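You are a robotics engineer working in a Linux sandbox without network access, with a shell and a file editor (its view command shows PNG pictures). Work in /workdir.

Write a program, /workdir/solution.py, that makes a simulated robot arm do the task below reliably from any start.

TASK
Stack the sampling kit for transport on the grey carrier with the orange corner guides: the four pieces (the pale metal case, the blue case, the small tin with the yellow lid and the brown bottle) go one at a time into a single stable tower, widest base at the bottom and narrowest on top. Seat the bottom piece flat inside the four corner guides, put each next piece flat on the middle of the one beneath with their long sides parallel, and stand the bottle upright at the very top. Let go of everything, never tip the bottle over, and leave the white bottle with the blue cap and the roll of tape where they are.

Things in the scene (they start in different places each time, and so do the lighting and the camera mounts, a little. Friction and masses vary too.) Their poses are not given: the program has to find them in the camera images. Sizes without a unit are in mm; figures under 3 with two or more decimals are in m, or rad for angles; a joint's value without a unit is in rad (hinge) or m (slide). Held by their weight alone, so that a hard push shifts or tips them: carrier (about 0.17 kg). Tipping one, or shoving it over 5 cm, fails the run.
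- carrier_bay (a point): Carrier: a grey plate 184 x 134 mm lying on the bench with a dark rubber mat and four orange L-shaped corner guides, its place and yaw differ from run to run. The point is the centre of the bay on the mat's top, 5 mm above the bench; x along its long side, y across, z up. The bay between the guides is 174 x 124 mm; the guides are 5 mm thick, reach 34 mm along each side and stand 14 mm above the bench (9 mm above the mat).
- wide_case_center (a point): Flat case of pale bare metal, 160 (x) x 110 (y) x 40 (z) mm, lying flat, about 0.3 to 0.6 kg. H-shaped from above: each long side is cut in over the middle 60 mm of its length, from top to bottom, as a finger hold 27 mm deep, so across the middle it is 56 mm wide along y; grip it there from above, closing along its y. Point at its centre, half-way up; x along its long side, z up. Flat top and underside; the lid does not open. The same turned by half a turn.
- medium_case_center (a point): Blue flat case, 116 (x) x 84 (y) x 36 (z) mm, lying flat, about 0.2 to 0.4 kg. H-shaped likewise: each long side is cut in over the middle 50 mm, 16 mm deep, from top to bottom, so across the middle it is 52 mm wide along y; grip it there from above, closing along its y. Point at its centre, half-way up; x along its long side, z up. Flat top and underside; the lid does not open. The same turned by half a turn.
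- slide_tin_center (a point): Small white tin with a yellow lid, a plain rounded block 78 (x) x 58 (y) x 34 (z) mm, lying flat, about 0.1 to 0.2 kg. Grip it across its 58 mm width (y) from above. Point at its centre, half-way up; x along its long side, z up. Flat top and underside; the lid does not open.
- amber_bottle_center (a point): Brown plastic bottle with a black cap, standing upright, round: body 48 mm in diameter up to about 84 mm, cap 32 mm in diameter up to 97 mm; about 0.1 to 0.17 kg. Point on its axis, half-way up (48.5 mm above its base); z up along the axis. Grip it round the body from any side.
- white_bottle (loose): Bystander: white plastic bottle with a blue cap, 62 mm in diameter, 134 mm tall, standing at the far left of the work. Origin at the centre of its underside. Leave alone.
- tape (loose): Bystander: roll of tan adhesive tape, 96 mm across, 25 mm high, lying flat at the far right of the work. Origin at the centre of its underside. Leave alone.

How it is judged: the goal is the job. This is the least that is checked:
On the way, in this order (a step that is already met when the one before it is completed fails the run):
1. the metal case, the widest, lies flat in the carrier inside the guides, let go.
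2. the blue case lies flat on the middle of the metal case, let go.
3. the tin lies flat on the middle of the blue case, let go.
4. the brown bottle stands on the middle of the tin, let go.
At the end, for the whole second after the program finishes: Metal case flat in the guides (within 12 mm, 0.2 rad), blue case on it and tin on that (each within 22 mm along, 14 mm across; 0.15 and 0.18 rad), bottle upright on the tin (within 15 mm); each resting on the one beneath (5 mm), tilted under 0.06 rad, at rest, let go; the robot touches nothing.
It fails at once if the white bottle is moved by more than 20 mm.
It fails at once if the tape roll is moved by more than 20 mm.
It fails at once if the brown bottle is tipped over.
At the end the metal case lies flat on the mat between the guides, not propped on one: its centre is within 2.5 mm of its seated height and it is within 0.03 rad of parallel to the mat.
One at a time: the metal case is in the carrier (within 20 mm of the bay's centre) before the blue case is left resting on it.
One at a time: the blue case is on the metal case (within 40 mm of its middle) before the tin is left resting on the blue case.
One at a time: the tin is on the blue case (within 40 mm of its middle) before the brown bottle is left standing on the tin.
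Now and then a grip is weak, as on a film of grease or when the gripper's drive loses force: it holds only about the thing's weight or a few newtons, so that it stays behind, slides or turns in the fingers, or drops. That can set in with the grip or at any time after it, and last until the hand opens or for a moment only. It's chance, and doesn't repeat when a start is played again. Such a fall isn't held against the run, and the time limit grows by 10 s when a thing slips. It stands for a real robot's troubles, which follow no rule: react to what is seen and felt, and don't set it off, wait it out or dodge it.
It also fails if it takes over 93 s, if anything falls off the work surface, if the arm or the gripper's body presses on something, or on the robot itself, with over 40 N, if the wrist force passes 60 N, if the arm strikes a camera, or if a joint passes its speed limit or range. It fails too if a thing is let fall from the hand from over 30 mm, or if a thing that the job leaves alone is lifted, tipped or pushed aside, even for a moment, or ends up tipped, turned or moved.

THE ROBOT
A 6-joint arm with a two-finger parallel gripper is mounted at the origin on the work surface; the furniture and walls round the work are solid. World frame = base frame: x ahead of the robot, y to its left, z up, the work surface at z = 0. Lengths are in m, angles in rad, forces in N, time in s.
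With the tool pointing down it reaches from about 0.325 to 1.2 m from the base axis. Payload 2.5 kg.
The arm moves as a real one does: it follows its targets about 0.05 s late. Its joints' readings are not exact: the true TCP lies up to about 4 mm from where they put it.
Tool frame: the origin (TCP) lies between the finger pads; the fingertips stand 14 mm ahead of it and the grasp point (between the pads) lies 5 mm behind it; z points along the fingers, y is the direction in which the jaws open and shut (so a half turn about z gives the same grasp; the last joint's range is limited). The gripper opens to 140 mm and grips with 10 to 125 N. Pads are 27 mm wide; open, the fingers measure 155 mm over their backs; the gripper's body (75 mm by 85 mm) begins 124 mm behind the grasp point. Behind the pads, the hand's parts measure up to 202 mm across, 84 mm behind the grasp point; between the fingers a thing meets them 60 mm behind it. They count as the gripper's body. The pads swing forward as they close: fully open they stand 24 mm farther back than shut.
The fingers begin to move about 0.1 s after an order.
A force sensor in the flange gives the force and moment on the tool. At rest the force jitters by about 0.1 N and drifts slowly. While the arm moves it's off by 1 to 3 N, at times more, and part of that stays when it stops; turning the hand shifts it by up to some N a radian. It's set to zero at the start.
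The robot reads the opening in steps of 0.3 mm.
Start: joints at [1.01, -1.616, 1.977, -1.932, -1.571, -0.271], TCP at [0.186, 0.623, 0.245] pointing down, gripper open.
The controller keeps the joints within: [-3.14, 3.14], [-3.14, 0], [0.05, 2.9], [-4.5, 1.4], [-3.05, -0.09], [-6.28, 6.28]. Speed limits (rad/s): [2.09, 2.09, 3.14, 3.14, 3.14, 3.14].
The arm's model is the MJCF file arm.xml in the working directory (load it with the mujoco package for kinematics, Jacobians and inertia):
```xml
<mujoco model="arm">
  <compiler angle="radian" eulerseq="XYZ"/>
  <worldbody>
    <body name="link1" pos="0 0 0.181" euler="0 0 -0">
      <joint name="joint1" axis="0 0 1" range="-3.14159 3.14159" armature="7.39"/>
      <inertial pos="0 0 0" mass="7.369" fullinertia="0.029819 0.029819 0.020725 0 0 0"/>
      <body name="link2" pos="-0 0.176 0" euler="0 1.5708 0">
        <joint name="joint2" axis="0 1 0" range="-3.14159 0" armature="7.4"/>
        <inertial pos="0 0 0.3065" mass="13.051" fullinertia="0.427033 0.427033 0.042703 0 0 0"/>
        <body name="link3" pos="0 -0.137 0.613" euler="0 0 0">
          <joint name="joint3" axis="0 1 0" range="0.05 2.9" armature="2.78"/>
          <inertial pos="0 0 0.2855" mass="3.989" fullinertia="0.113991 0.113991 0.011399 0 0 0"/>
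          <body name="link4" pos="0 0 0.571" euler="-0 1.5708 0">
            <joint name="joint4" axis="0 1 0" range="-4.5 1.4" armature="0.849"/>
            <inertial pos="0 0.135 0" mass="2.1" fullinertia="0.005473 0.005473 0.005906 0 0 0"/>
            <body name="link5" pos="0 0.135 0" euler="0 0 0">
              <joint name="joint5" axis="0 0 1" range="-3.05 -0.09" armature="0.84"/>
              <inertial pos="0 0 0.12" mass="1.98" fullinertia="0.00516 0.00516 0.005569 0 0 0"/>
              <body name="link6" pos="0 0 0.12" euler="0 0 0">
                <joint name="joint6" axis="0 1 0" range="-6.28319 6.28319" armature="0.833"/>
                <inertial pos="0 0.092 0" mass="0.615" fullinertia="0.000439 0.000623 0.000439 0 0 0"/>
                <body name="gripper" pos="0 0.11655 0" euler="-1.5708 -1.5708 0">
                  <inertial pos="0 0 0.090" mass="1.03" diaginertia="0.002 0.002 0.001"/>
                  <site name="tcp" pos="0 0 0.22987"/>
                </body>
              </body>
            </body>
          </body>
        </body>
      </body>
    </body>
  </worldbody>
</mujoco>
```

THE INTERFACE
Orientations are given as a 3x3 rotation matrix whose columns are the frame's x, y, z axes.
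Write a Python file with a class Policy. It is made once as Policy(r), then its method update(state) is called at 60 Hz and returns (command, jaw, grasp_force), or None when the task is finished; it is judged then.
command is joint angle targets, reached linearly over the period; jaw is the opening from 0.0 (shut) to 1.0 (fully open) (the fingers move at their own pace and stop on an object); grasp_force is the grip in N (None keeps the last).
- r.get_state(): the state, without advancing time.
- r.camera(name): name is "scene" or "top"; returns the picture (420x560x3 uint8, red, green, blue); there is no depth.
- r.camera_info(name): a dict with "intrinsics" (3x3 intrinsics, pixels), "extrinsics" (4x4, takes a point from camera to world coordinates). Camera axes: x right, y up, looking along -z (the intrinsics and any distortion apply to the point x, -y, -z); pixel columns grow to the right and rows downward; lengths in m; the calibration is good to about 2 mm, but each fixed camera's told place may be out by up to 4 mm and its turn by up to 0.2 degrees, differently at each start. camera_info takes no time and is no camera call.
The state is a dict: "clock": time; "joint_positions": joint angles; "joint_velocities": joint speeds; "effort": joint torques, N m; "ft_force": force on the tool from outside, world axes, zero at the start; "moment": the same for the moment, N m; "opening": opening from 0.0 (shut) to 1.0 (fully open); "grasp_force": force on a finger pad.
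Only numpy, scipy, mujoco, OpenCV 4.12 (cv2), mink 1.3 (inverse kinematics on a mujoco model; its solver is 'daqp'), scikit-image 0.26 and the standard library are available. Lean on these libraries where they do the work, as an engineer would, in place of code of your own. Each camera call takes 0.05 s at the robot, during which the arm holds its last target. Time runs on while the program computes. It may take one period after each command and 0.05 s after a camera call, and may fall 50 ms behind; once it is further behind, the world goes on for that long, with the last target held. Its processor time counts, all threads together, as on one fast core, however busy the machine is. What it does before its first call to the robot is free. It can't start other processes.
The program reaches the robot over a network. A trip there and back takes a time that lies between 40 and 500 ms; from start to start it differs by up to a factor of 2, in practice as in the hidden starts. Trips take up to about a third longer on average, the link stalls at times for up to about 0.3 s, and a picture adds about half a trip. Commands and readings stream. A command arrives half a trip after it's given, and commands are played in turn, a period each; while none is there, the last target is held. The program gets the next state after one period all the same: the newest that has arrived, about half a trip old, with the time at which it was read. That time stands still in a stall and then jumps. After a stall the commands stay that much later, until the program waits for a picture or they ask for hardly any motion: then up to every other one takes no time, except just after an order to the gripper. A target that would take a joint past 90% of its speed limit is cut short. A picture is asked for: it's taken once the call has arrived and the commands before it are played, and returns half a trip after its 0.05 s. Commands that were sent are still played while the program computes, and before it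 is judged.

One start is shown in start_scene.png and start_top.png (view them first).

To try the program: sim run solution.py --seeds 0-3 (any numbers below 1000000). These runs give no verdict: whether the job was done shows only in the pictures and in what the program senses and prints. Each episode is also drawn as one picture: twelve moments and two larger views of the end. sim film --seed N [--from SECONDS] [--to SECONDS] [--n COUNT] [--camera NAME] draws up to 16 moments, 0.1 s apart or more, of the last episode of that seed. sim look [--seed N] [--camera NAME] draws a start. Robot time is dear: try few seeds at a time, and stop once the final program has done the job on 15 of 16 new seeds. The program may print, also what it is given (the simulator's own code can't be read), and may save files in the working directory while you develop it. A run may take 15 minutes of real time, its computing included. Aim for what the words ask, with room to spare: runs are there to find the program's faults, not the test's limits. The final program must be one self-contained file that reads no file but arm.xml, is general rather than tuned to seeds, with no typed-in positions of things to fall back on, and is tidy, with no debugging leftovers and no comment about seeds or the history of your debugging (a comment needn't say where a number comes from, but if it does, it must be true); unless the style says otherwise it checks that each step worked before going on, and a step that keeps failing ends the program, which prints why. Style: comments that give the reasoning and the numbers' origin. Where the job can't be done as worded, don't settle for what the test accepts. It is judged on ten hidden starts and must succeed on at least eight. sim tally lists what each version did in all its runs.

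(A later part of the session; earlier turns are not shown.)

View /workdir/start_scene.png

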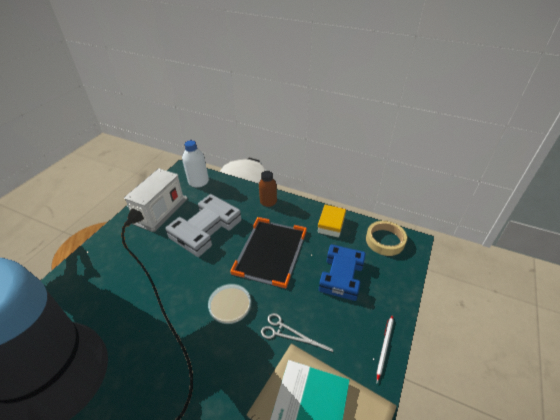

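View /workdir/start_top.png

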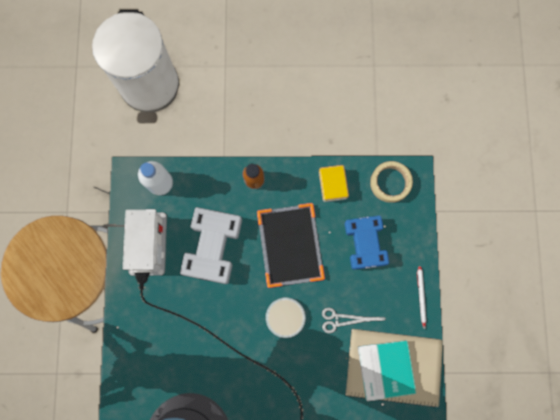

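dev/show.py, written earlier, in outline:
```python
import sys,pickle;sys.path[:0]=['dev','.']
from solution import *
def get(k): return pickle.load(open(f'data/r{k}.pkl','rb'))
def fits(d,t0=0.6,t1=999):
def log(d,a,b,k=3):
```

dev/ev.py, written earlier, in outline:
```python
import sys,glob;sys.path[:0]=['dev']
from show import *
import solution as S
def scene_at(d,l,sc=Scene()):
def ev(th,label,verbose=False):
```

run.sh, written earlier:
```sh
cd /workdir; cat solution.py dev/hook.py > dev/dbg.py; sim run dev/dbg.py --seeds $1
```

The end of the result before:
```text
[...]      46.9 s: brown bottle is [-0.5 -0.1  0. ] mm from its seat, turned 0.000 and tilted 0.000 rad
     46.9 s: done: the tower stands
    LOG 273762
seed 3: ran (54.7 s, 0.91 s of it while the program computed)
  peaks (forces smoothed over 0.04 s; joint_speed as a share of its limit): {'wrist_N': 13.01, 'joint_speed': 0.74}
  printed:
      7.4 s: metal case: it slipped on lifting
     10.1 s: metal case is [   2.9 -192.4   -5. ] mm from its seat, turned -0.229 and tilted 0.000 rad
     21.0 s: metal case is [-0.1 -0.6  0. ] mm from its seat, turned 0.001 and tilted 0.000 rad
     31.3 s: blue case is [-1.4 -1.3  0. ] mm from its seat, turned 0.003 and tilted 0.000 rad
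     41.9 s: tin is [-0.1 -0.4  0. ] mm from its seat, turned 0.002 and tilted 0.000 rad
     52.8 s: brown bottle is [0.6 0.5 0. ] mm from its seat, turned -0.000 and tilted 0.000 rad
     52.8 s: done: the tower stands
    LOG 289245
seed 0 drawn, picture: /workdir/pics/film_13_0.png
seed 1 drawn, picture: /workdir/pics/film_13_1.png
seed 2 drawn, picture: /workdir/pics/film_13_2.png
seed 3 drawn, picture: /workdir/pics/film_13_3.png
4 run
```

```bash
cd /workdir; python -c "
import sys;sys.path[:0]=['dev']
from show import *
d=get(289245);fits(d,0,11);log(d,4.5,8,6)
for k in (286994,289244,273762,289245):
  d=get(k); print([ (l['fits'][0][0][:3],round(float(l['fits'][0][4]),2),len(l['fits'])) for l in d['looks'][1:]])
  L=d['log']; print('grasp force range when held',np.percentile(L[(L[:,15]==0)&(L[:,14]>0),14],[1,5,50,99]))
"
```

View /workdir/pics/film_13_3.png

```text
look 1 5.2 hand [ 436.1 -418.9   21.3]
    metal case [ 436.1 -420.5   -0. ] d [ 0.5 -1.8 -0. ] [-0.    -0.     0.012] tilt 0.000 q 0.94
look 2 5.9 hand [ 436.  -418.5   35.9]
    metal case [ 436.4 -420.     9. ] d [ 0.5  0.2 -5.6] [ 0.    -0.014 -0.001] tilt 0.013 q 0.91
look 3 10.1 hand [399.9 160.3 250.1]
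4.51 [ 435.9 -418.5   20.8] lag [ 0.1 -0.1  0.2] F [-0.8 -3.   0.2] M [-0.03  0.02 -0.03] [86.1  0.  80.7]
4.61 [ 436.  -418.6   20.9] lag [ 0.  -0.   0.1] F [-0.6 -3.1  0.2] M [-0.03  0.02 -0.02] [86.1  0.  72.7]
4.71 [ 436.  -418.6   21. ] lag [ 0. -0.  0.] F [-0.7 -2.6 -0.3] M [-0.03  0.02 -0.03] [79.1  0.  64.7]
4.81 [ 436.  -418.6   21. ] lag [ 0. -0.  0.] F [-0.6 -2.8  0.1] M [-0.03  0.02 -0.02] [71.1  0.  56.7]
4.91 [ 436.  -418.6   21. ] lag [ 0.  0. -0.] F [-1.  -2.6 -0.1] M [-0.02  0.02 -0.01] [63.1  0.   0. ]
5.01 [ 436.  -418.6   21. ] lag [-0. -0. -0.] F [-4.9  2.6 21.1] M [ 1.59  1.52 -0.11] [55.5 17.3  0. ]
5.11 [ 436.1 -418.9   21.3] lag [-0.2  0.3 -0.3] F [-0.3 -3.3  3.5] M [ 0.05  0.08 -0.03] [54.6 40.5  0. ]
5.47 [ 436.1 -418.8   21.2] lag [-0.1  0.2 -0.1] F [ 0.3 -3.6  0.4] M [-0.25 -0.09 -0.03] [55.2 24.9  0. ]
5.58 [ 436.1 -418.8   21.2] lag [-0.1  0.2  2.8] F [ 0.7 -3.4 -1.5] M [-0.24 -0.11 -0.02] [55.2 24.8  0. ]
5.67 [ 435.8 -418.4   22.8] lag [ 0.2 -0.2  8.3] F [ 0.6 -3.4 -2.9] M [-0.17  0.02 -0.02] [55.2 23.7  0. ]
5.78 [ 435.8 -418.2   29.1] lag [ 0.2 -0.4  6.5] F [ 0.9 -3.2 -5.3] M [-0.    0.02 -0.01] [54.  50.1  0. ]
5.88 [ 435.9 -418.5   34.9] lag [ 0.1 -0.1  1.1] F [-0.3 -2.1 -5.1] M [-0.03  0.02 -0.03] [54.  50.1  0. ]
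6.24 [ 435.8 -418.3   35.7] lag [ 0.2 -0.3  0.3] F [-0.2 -2.2 -5.5] M [-0.02  0.02 -0.01] [54.  50.1  0. ]
6.34 [ 435.8 -418.3   35.7] lag [ 0.2 -0.3 -0.7] F [-0.1 -2.1 -5.6] M [-0.01  0.02 -0.01] [54.  50.1  0. ]
6.44 [ 435.9 -418.4   35.2] lag [ 0.1 -0.2 -2.1] F [-0.1 -2.3 -4.8] M [-0.03  0.01 -0.02] [54.  50.1  0. ]
6.54 [ 435.8 -418.3   33.2] lag [ 0.2 -0.3 -1.2] F [-0.3 -2.3 -4.6] M [-0.02  0.02 -0.01] [54.  50.1  0. ]
6.64 [ 435.8 -418.3   31.9] lag [ 0.2 -0.4 -0.7] F [ 0.  -1.7 -3.9] M [-0.01  0.01 -0.02] [54.  50.1  0. ]
6.74 [ 435.8 -418.3   31. ] lag [ 0.2 -0.3 -0.5] F [ 0.  -2.3 -3.9] M [-0.02  0.01 -0.02] [54.  50.1  0. ]
6.84 [ 435.8 -418.3   30.3] lag [ 0.2 -0.3 -0.5] F [-0.6 -2.4 -4.6] M [-0.02  0.02 -0.02] [54.  50.1  0. ]
6.94 [ 435.8 -418.3   29.6] lag [ 0.2 -0.3 -0.5] F [-0.7 -2.5 -4.5] M [-0.03  0.02 -0.02] [54.  50.1  0. ]
7.04 [ 435.8 -418.3   28.9] lag [ 0.2 -0.3 -0.6] F [-0.5 -3.5 -4.3] M [-0.03  0.02 -0.02] [54.  50.1  0. ]
7.14 [ 435.8 -418.3   28.2] lag [ 0.2 -0.3 -0.5] F [-0.3 -3.2 -4.9] M [-0.03  0.02 -0.02] [54.  50.1  0. ]
7.24 [ 435.8 -418.3   27.5] lag [ 0.2 -0.3 -0.5] F [ 0.7 -3.1 -4.6] M [-0.03  0.01 -0.02] [54.  50.1  0. ]
7.32 [ 435.8 -418.3   27. ] lag [ 0.2 -0.3 -0.7] F [-0.4 -3.1 -4.8] M [-0.03  0.02 -0.02] [54.  50.1  0. ]
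7.44 [ 435.9 -418.4   26.4] lag [ 0.1 -0.2  0.3] F [-0.8 -2.8 -2.9] M [ 0.1   0.08 -0.02] [54.  50.3 86. ]
7.54 [ 436.  -418.6   26.4] lag [-0.   0.   0.4] F [-1.  -1.5  6.2] M [ 0.81  0.34 -0.02] [54.  51.1 86. ]
7.64 [ 435.9 -418.4   26.5] lag [ 0.1 -0.2  0.2] F [-0.2 -3.2 -4.8] M [-0.01  0.02 -0.02] [54.  50.1 86. ]
7.74 [ 436.  -418.6   26.7] lag [ 0. -0.  0.] F [ 0.1 -3.1 -0.5] M [-0.02  0.01 -0.02] [76.4  0.  86. ]
7.84 [ 436.  -418.6   26.7] lag [ 0.  -0.   0.8] F [ 0.1 -2.7 -0.7] M [-0.02  0.02 -0.03] [85.8  0.  86. ]
7.94 [ 436.  -418.6   26.7] lag [0. 0. 7.] F [-0.1 -3.  -0.7] M [-0.03  0.01 -0.01] [86.1  0.  86. ]
[('met', 0.94, 1), ('met', 0.92, 1), ('met', 0.89, 1), ('met', 0.87, 10), ('blu', 0.98, 1), ('blu', 0.97, 1), ('blu', 0.9, 1), ('blu', 0.81, 10), ('tin', 0.95, 1), ('tin', 0.98, 1), ('tin', 0.98, 1), ('tin', 0.96, 31), ('bro', 0.82, 1), ('bro', 0.83, 1), ('bro', 0.81, 1), ('bro', 0.7, 52)]
grasp force range when held [15.616 33.968 39.99  48.516]
[('met', 0.89, 1), ('met', 0.89, 1), ('met', 0.9, 1), ('met', 0.88, 31), ('blu', 0.93, 1), ('blu', 0.98, 1), ('blu', 0.91, 1), ('blu', 0.88, 31), ('tin', 0.95, 1), ('tin', 0.97, 1), ('tin', 0.98, 1), ('tin', 0.99, 31), ('bro', 0.72, 1), ('bro', 0.77, 1), ('bro', 0.77, 1), ('bro', 0.68, 52)]
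grasp force range when held [37.686 39.579 39.967 40.961]
[('met', 0.95, 1), ('met', 0.96, 1), ('met', 0.95, 1), ('met', 0.86, 10), ('blu', 0.98, 1), ('blu', 0.97, 1), ('blu', 0.89, 1), ('blu', 0.87, 10), ('tin', 0.9, 1), ('tin', 0.93, 1), ('tin', 1.0, 1), ('tin', 0.95, 10), ('bro', 0.76, 1), ('bro', 0.8, 1), ('bro', 0.78, 1), ('bro', 0.71, 31)]
grasp force range when held [39.429 39.558 40.093 40.619]
[('met', 0.94, 1), ('met', 0.91, 1), ('met', 0.96, 10), ('met', 0.94, 1), ('met', 0.9, 1), ('met', 0.9, 1), ('met', 0.83, 10), ('blu', 0.95, 1), ('blu', 0.93, 1), ('blu', 0.92, 1), ('blu', 0.87, 10), ('tin', 0.9, 1), ('tin', 0.95, 1), ('tin', 0.98, 1), ('tin', 0.97, 10), ('bro', 0.77, 1), ('bro', 0.84, 1), ('bro', 0.84, 1), ('bro', 0.72, 31)]
grasp force range when held [22.662 38.775 40.138 50.103]
```

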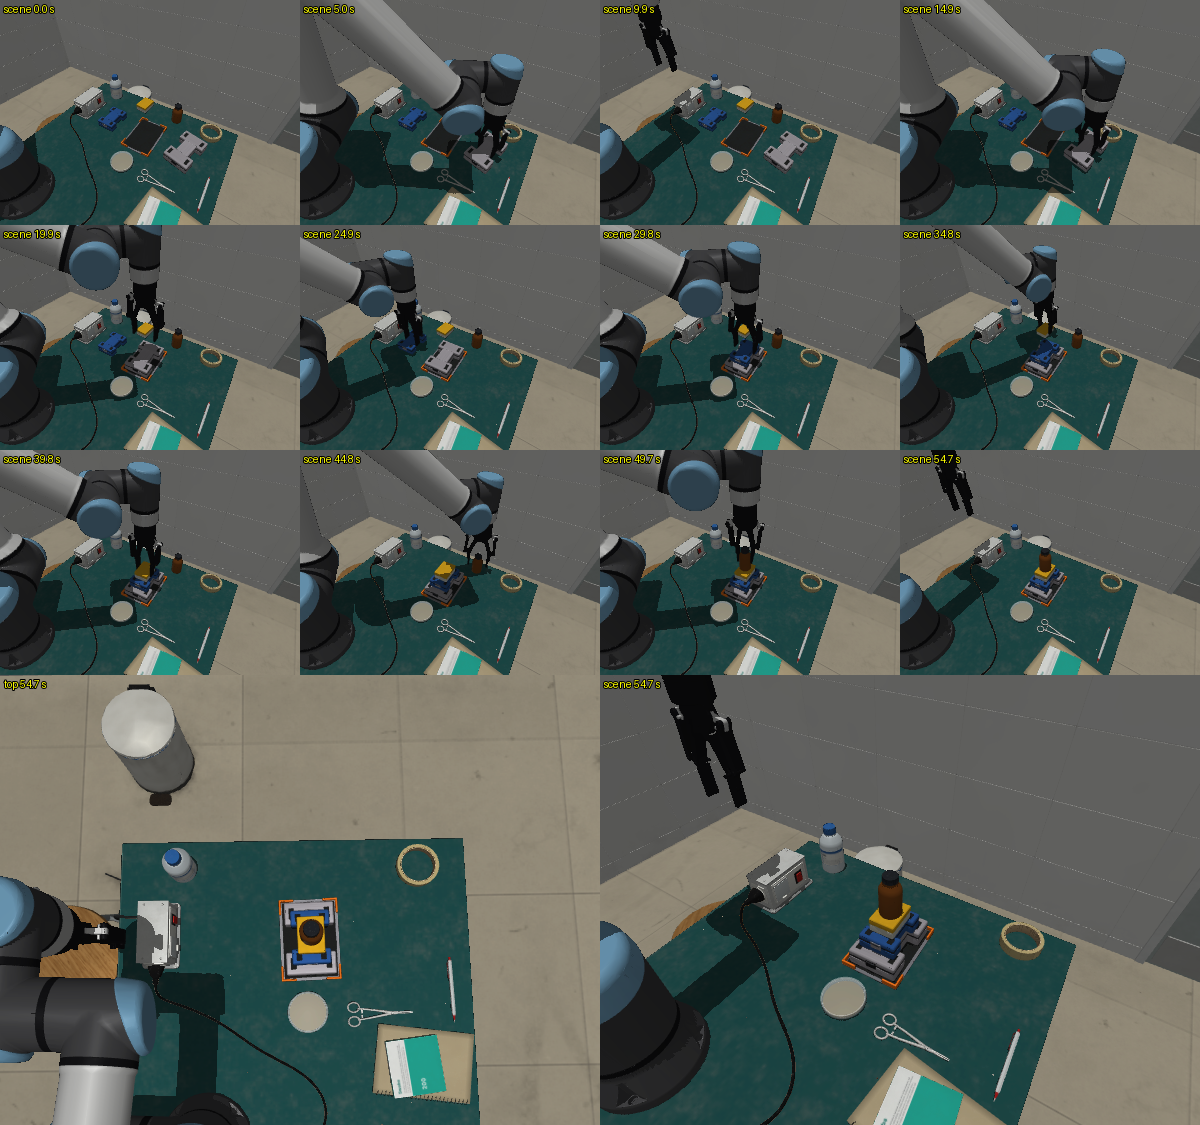

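```bash
cd /workdir; cat > dev/e2.py <<'E'
from ev import *
d=get(286994);L=d['log'];m=(L[:,15]==0)&(L[:,14]>0)&(L[:,14]<33);print(np.unique(L[m,0].round(1)))
for th in TOWER:
    Q=[];F=[]
    for d in RUNS:
        for l in d['looks'][1:]:
            if l['hand'][1,3]<0.1: continue
            sc=scene_at(d,l)
            if th is METAL and sc.poses[th][2,3]>0.007: continue
            f=sc.fit(th,sc.poses[th],LOOSE); Q.append(f.quality)
            if len(Q)%3==0:
              for k in range(6):
                a=np.random.rand()*6.3;r=np.random.uniform(.02,.06)
                g=sc.fit(th,sc.poses[th]@pose((r*np.cos(a),r*np.sin(a),np.random.rand()*.02),UP*np.random.randn()*.2),2*LOOSE,(7,4,2,1.5))
                if np.linalg.norm(g.pose[:3,3]-f.pose[:3,3])>.008: F.append(g.quality)
    print(th.name,np.sort(Q)[:10],'false',np.sort(F)[-5:])
E
python dev/e2.py
```

```text
[ 4.7 15.4 28.  28.1 31.3 31.4 39.3 39.4]
carrier [0.72  0.724 0.726 0.737 0.797 0.804 0.807 0.809 0.81  0.812] false [0.313 0.316 0.318 0.34  0.366]
metal case [0.754 0.763 0.764 0.77  0.787 0.788 0.803 0.807 0.81  0.811] false [0.402 0.405 0.41  0.415 0.506]
blue case [0.713 0.741 0.805 0.813 0.819 0.833 0.84  0.87  0.871 0.88 ] false [0.259 0.263 0.293 0.396 0.609]
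tin [0.947 0.958 0.961 0.971 0.971 0.971 0.971 0.975 0.978 0.978] false [0.449 0.452 0.472 0.472 0.5  ]
brown bottle [0.676 0.697 0.713 0.719 0.891 0.891 0.891 0.892 0.903 0.905] false [0.231 0.24  0.263 0.466 0.474]
```

```bash
cd /workdir; python -c "
import sys;sys.path[:0]=['dev']
from show import *
d=get(286994);log(d,30.9,31.8,3);fits(d,27,36)
"; sh dev/run.sh 4-9
```

```text
30.91 [ 578.5 -328.9  113.9] lag [-34.9 -16.4   0.6] F [ 7.4 -6.7 -0.2] M [-0.17 -0.35 -0.07] [56.3 40.1  0. ]
30.96 [ 576.3 -329.9  114.8] lag [-43.5 -20.6  -0.2] F [ 7.2 -6.4 -0.2] M [-0.14 -0.38 -0.07] [56.3 40.1  0. ]
31.00 [ 573.3 -331.2  114.9] lag [-51.7 -24.6  -0.3] F [ 8.6 -5.8 -0.8] M [-0.13 -0.45 -0.08] [56.3 40.1  0. ]
31.06 [ 567.  -333.9  114.6] lag [-56.7 -27.2  -0. ] F [ 7.9 -5.8 -1.7] M [-0.09 -0.41 -0.08] [56.3 40.1  0. ]
31.11 [ 559.8 -337.4  114.5] lag [-60.8 -29.2   0.1] F [ 8.1 -6.9 -2.2] M [-0.14 -0.42 -0.08] [56.3 40.1  0. ]
31.16 [ 551.  -341.6  114.5] lag [-63.3 -30.4   0.1] F [ 7.4 -5.4 -2. ] M [-0.13 -0.35 -0.08] [56.3 40.1  0. ]
31.20 [ 542.7 -345.6  114.5] lag [-66.2 -31.8   0.1] F [ 7.8 -6.4 -1.1] M [-0.19 -0.34 -0.08] [56.3 40.1  0. ]
31.26 [ 530.  -351.7  114.5] lag [-64.3 -30.9   0.1] F [ 7.9 -5.3 -3.2] M [-0.23 -0.29 -0.09] [56.3 40.1  0. ]
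31.31 [ 518.7 -357.1  114.4] lag [-62.9 -30.2   0.1] F [ 8.4 -5.7 -2.8] M [-0.22 -0.26 -0.09] [57.5 12.4  0. ]
31.36 [ 507.4 -362.5  114.5] lag [-60.1 -28.9   0.1] F [ 6.9 -7.2 -1.7] M [-0.25 -0.25 -0.1 ] [57.5  9.1  0. ]
31.41 [ 496.1 -367.9  114.5] lag [-55.6 -26.7   0.1] F [ 7.2 -8.4 -0.7] M [-0.25 -0.24 -0.09] [56.  48.5  0. ]
31.46 [ 484.8 -373.3  114.5] lag [-49.4 -23.8   0.1] F [ 5.6 -7.1  0.3] M [-0.25 -0.2  -0.09] [56.  48.5  0. ]
31.51 [ 473.7 -378.6  114.5] lag [-41.6 -20.    0.1] F [ 5.6 -7.5 -0.1] M [-0.28 -0.17 -0.09] [56.  48.5  0. ]
31.56 [ 463.1 -383.7  114.5] lag [-32.8 -15.8   0.1] F [ 6.5 -9.1 -1.4] M [-0.33 -0.1  -0.09] [56.  48.5  0. ]
31.60 [ 455.1 -387.6  114.5] lag [-25.5 -12.3   0.1] F [ 6.  -9.9 -1.1] M [-0.34 -0.08 -0.1 ] [56.  48.5  0. ]
31.65 [ 446.7 -391.6  114.5] lag [-17.3  -8.3   0.1] F [ 6.7 -8.8 -1.2] M [-0.38 -0.06 -0.1 ] [56.  48.5  0. ]
31.70 [ 440.  -394.8  114.5] lag [-10.6  -5.1   0.1] F [ 6.2 -9.2 -1. ] M [-0.37 -0.04 -0.1 ] [56.  48.5  0. ]
31.76 [ 434.4 -397.5  114.5] lag [-5.  -2.5  0.1] F [ 5.6 -8.3 -1.2] M [-0.38 -0.02 -0.1 ] [56.  48.5  0. ]
look 9 28.2 hand [ 587.4 -324.5   20.3]
    tin [ 587.1 -326.8   -0. ] d [-0.6 -0.3 -0. ] [-0.     0.     0.001] tilt 0.000 q 0.95
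look 10 29.3 hand [ 587.3 -324.3   35.1]
    tin [ 587.  -326.9   14.6] d [-0.  -0.2 -0.2] [-0.    -0.002 -0.001] tilt 0.002 q 0.98
look 11 32.0 hand [ 429.3 -399.9  114.5]
    tin [ 428.4 -402.5   93.1] d [ 0.3 -0.2 -0.8] [-0.     0.002  0.   ] tilt 0.003 q 0.98
look 12 35.9 hand [399.9 160.3 250.1]
seed 4: ran (53.29 s, 0.66 s of it while the program computed)
  peaks (forces smoothed over 0.04 s; joint_speed as a share of its limit): {'wrist_N': 37.82, 'joint_speed': 0.73}
  printed:
     11.7 s: metal case is [0.2 0.3 0. ] mm from its seat, turned -0.004 and tilted 0.000 rad
     22.6 s: blue case is [-0.6  0.1  0. ] mm from its seat, turned 0.000 and tilted 0.000 rad
     29.7 s: tin: it slipped on lifting
     32.1 s: tin is [ 218.3 -253.7  -93.6] mm from its seat, turned 0.384 and tilted 0.339 rad
     36.4 s: tin: the fingers met something on the way in
     38.8 s: tin is [ 219.9 -252.8  -94.3] mm from its seat, turned 0.386 and tilted 0.390 rad
     43.1 s: tin: the fingers met something on the way in
     45.4 s: tin is [ 220.1 -252.6  -94.3] mm from its seat, turned 0.386 and tilted 0.397 rad
     49.4 s: tin: the fingers met something on the way in
     51.7 s: tin is [ 219.9 -252.8  -94.3] mm from its seat, turned 0.386 and tilted 0.397 rad
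     51.7 s: giving up: the tin is not in place after 4 tries
    LOG 291024
seed 5: ran (50.1 s, 1.52 s of it while the program computed)
  peaks (forces smoothed over 0.04 s; joint_speed as a share of its limit): {'wrist_N': 11.94, 'joint_speed': 0.75}
  printed:
     13.2 s: metal case is [-0.8  0.4  0. ] mm from its seat, turned 0.000 and tilted 0.000 rad
     24.4 s: blue case is [-2. -1.  0.] mm from its seat, turned -0.005 and tilted 0.000 rad
     35.9 s: tin is [-0.4 -0.3  0. ] mm from its seat, turned 0.003 and tilted 0.000 rad
     48.2 s: brown bottle is [0.2 0.  0. ] mm from its seat, turned 0.000 and tilted 0.000 rad
     48.2 s: done: the tower stands
    LOG 264814
seed 6: ran (50.79 s, 1.39 s of it while the program computed)
  peaks (forces smoothed over 0.04 s; joint_speed as a share of its limit): {'wrist_N': 12.65, 'joint_speed': 0.74}
  printed:
     13.2 s: metal case is [-0.9  0.3  0. ] mm from its seat, turned -0.001 and tilted 0.000 rad
     24.9 s: blue case is [-2.9 -0.8  0. ] mm from its seat, turned 0.003 and tilted 0.000 rad
     36.4 s: tin is [-0.   0.7  0. ] mm from its seat, turned 0.016 and tilted 0.000 rad
     48.6 s: brown bottle is [-1.1  0.2  0. ] mm from its seat, turned -0.000 and tilted 0.000 rad
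     48.6 s: done: the tower stands
    LOG 273479
seed 7: ran (48.53 s, 0.82 s of it while the program computed)
  peaks (forces smoothed over 0.04 s; joint_speed as a share of its limit): {'wrist_N': 11.93, 'joint_speed': 0.74}
  printed:
     12.6 s: metal case is [-1.3  0.1  0. ] mm from its seat, turned -0.004 and tilted 0.000 rad
     23.9 s: blue case is [-1.9 -0.8  0. ] mm from its seat, turned -0.003 and tilted 0.000 rad
     35.2 s: tin is [-0.1  0.2  0. ] mm from its seat, turned -0.003 and tilted 0.000 rad
     46.7 s: brown bottle is [-0.9  0.1  0. ] mm from its seat, turned -0.000 and tilted 0.000 rad
     46.7 s: done: the tower stands
    LOG 291066
seed 8: ran (50.26 s, 1.88 s of it while the program computed)
  peaks (forces smoothed over 0.04 s; joint_speed as a share of its limit): {'wrist_N': 17.45, 'joint_speed': 0.74}
  printed:
     13.9 s: metal case is [0.8 0.7 0. ] mm from its seat, turned -0.003 and tilted 0.000 rad
     24.6 s: blue case is [-1.3 -0.2  0. ] mm from its seat, turned -0.009 and tilted 0.000 rad
     36.5 s: tin is [-1.1 -0.1  0. ] mm from its seat, turned 0.003 and tilted 0.000 rad
     48.1 s: brown bottle is [-1.5 -0.1  0. ] mm from its seat, turned -0.000 and tilted 0.000 rad
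     48.1 s: done: the tower stands
    LOG 263730
seed 9: ran (48.48 s, 1.88 s of it while the program computed)
  peaks (forces smoothed over 0.04 s; joint_speed as a share of its limit): {'wrist_N': 10.76, 'joint_speed': 0.75}
  printed:
     12.2 s: metal case is [ 0.5 -0.2  0. ] mm from its seat, turned -0.003 and tilted 0.000 rad
     23.6 s: blue case is [-1.5 -0.4  0. ] mm from its seat, turned 0.002 and tilted 0.000 rad
     34.6 s: tin is [-0.1  0.6  0. ] mm from its seat, turned 0.000 and tilted 0.000 rad
     46.4 s: brown bottle is [-0.1 -0.6  0. ] mm from its seat, turned -0.000 and tilted 0.000 rad
     46.4 s: done: the tower stands
    LOG 261150
seed 4 drawn, picture: /workdir/pics/film_19_4.png
seed 5 drawn, picture: /workdir/pics/film_19_5.png
seed 6 drawn, picture: /workdir/pics/film_19_6.png
seed 7 drawn, picture: /workdir/pics/film_19_7.png
seed 8 drawn, picture: /workdir/pics/film_19_8.png
seed 9 drawn, picture: /workdir/pics/film_19_9.png
6 run
```

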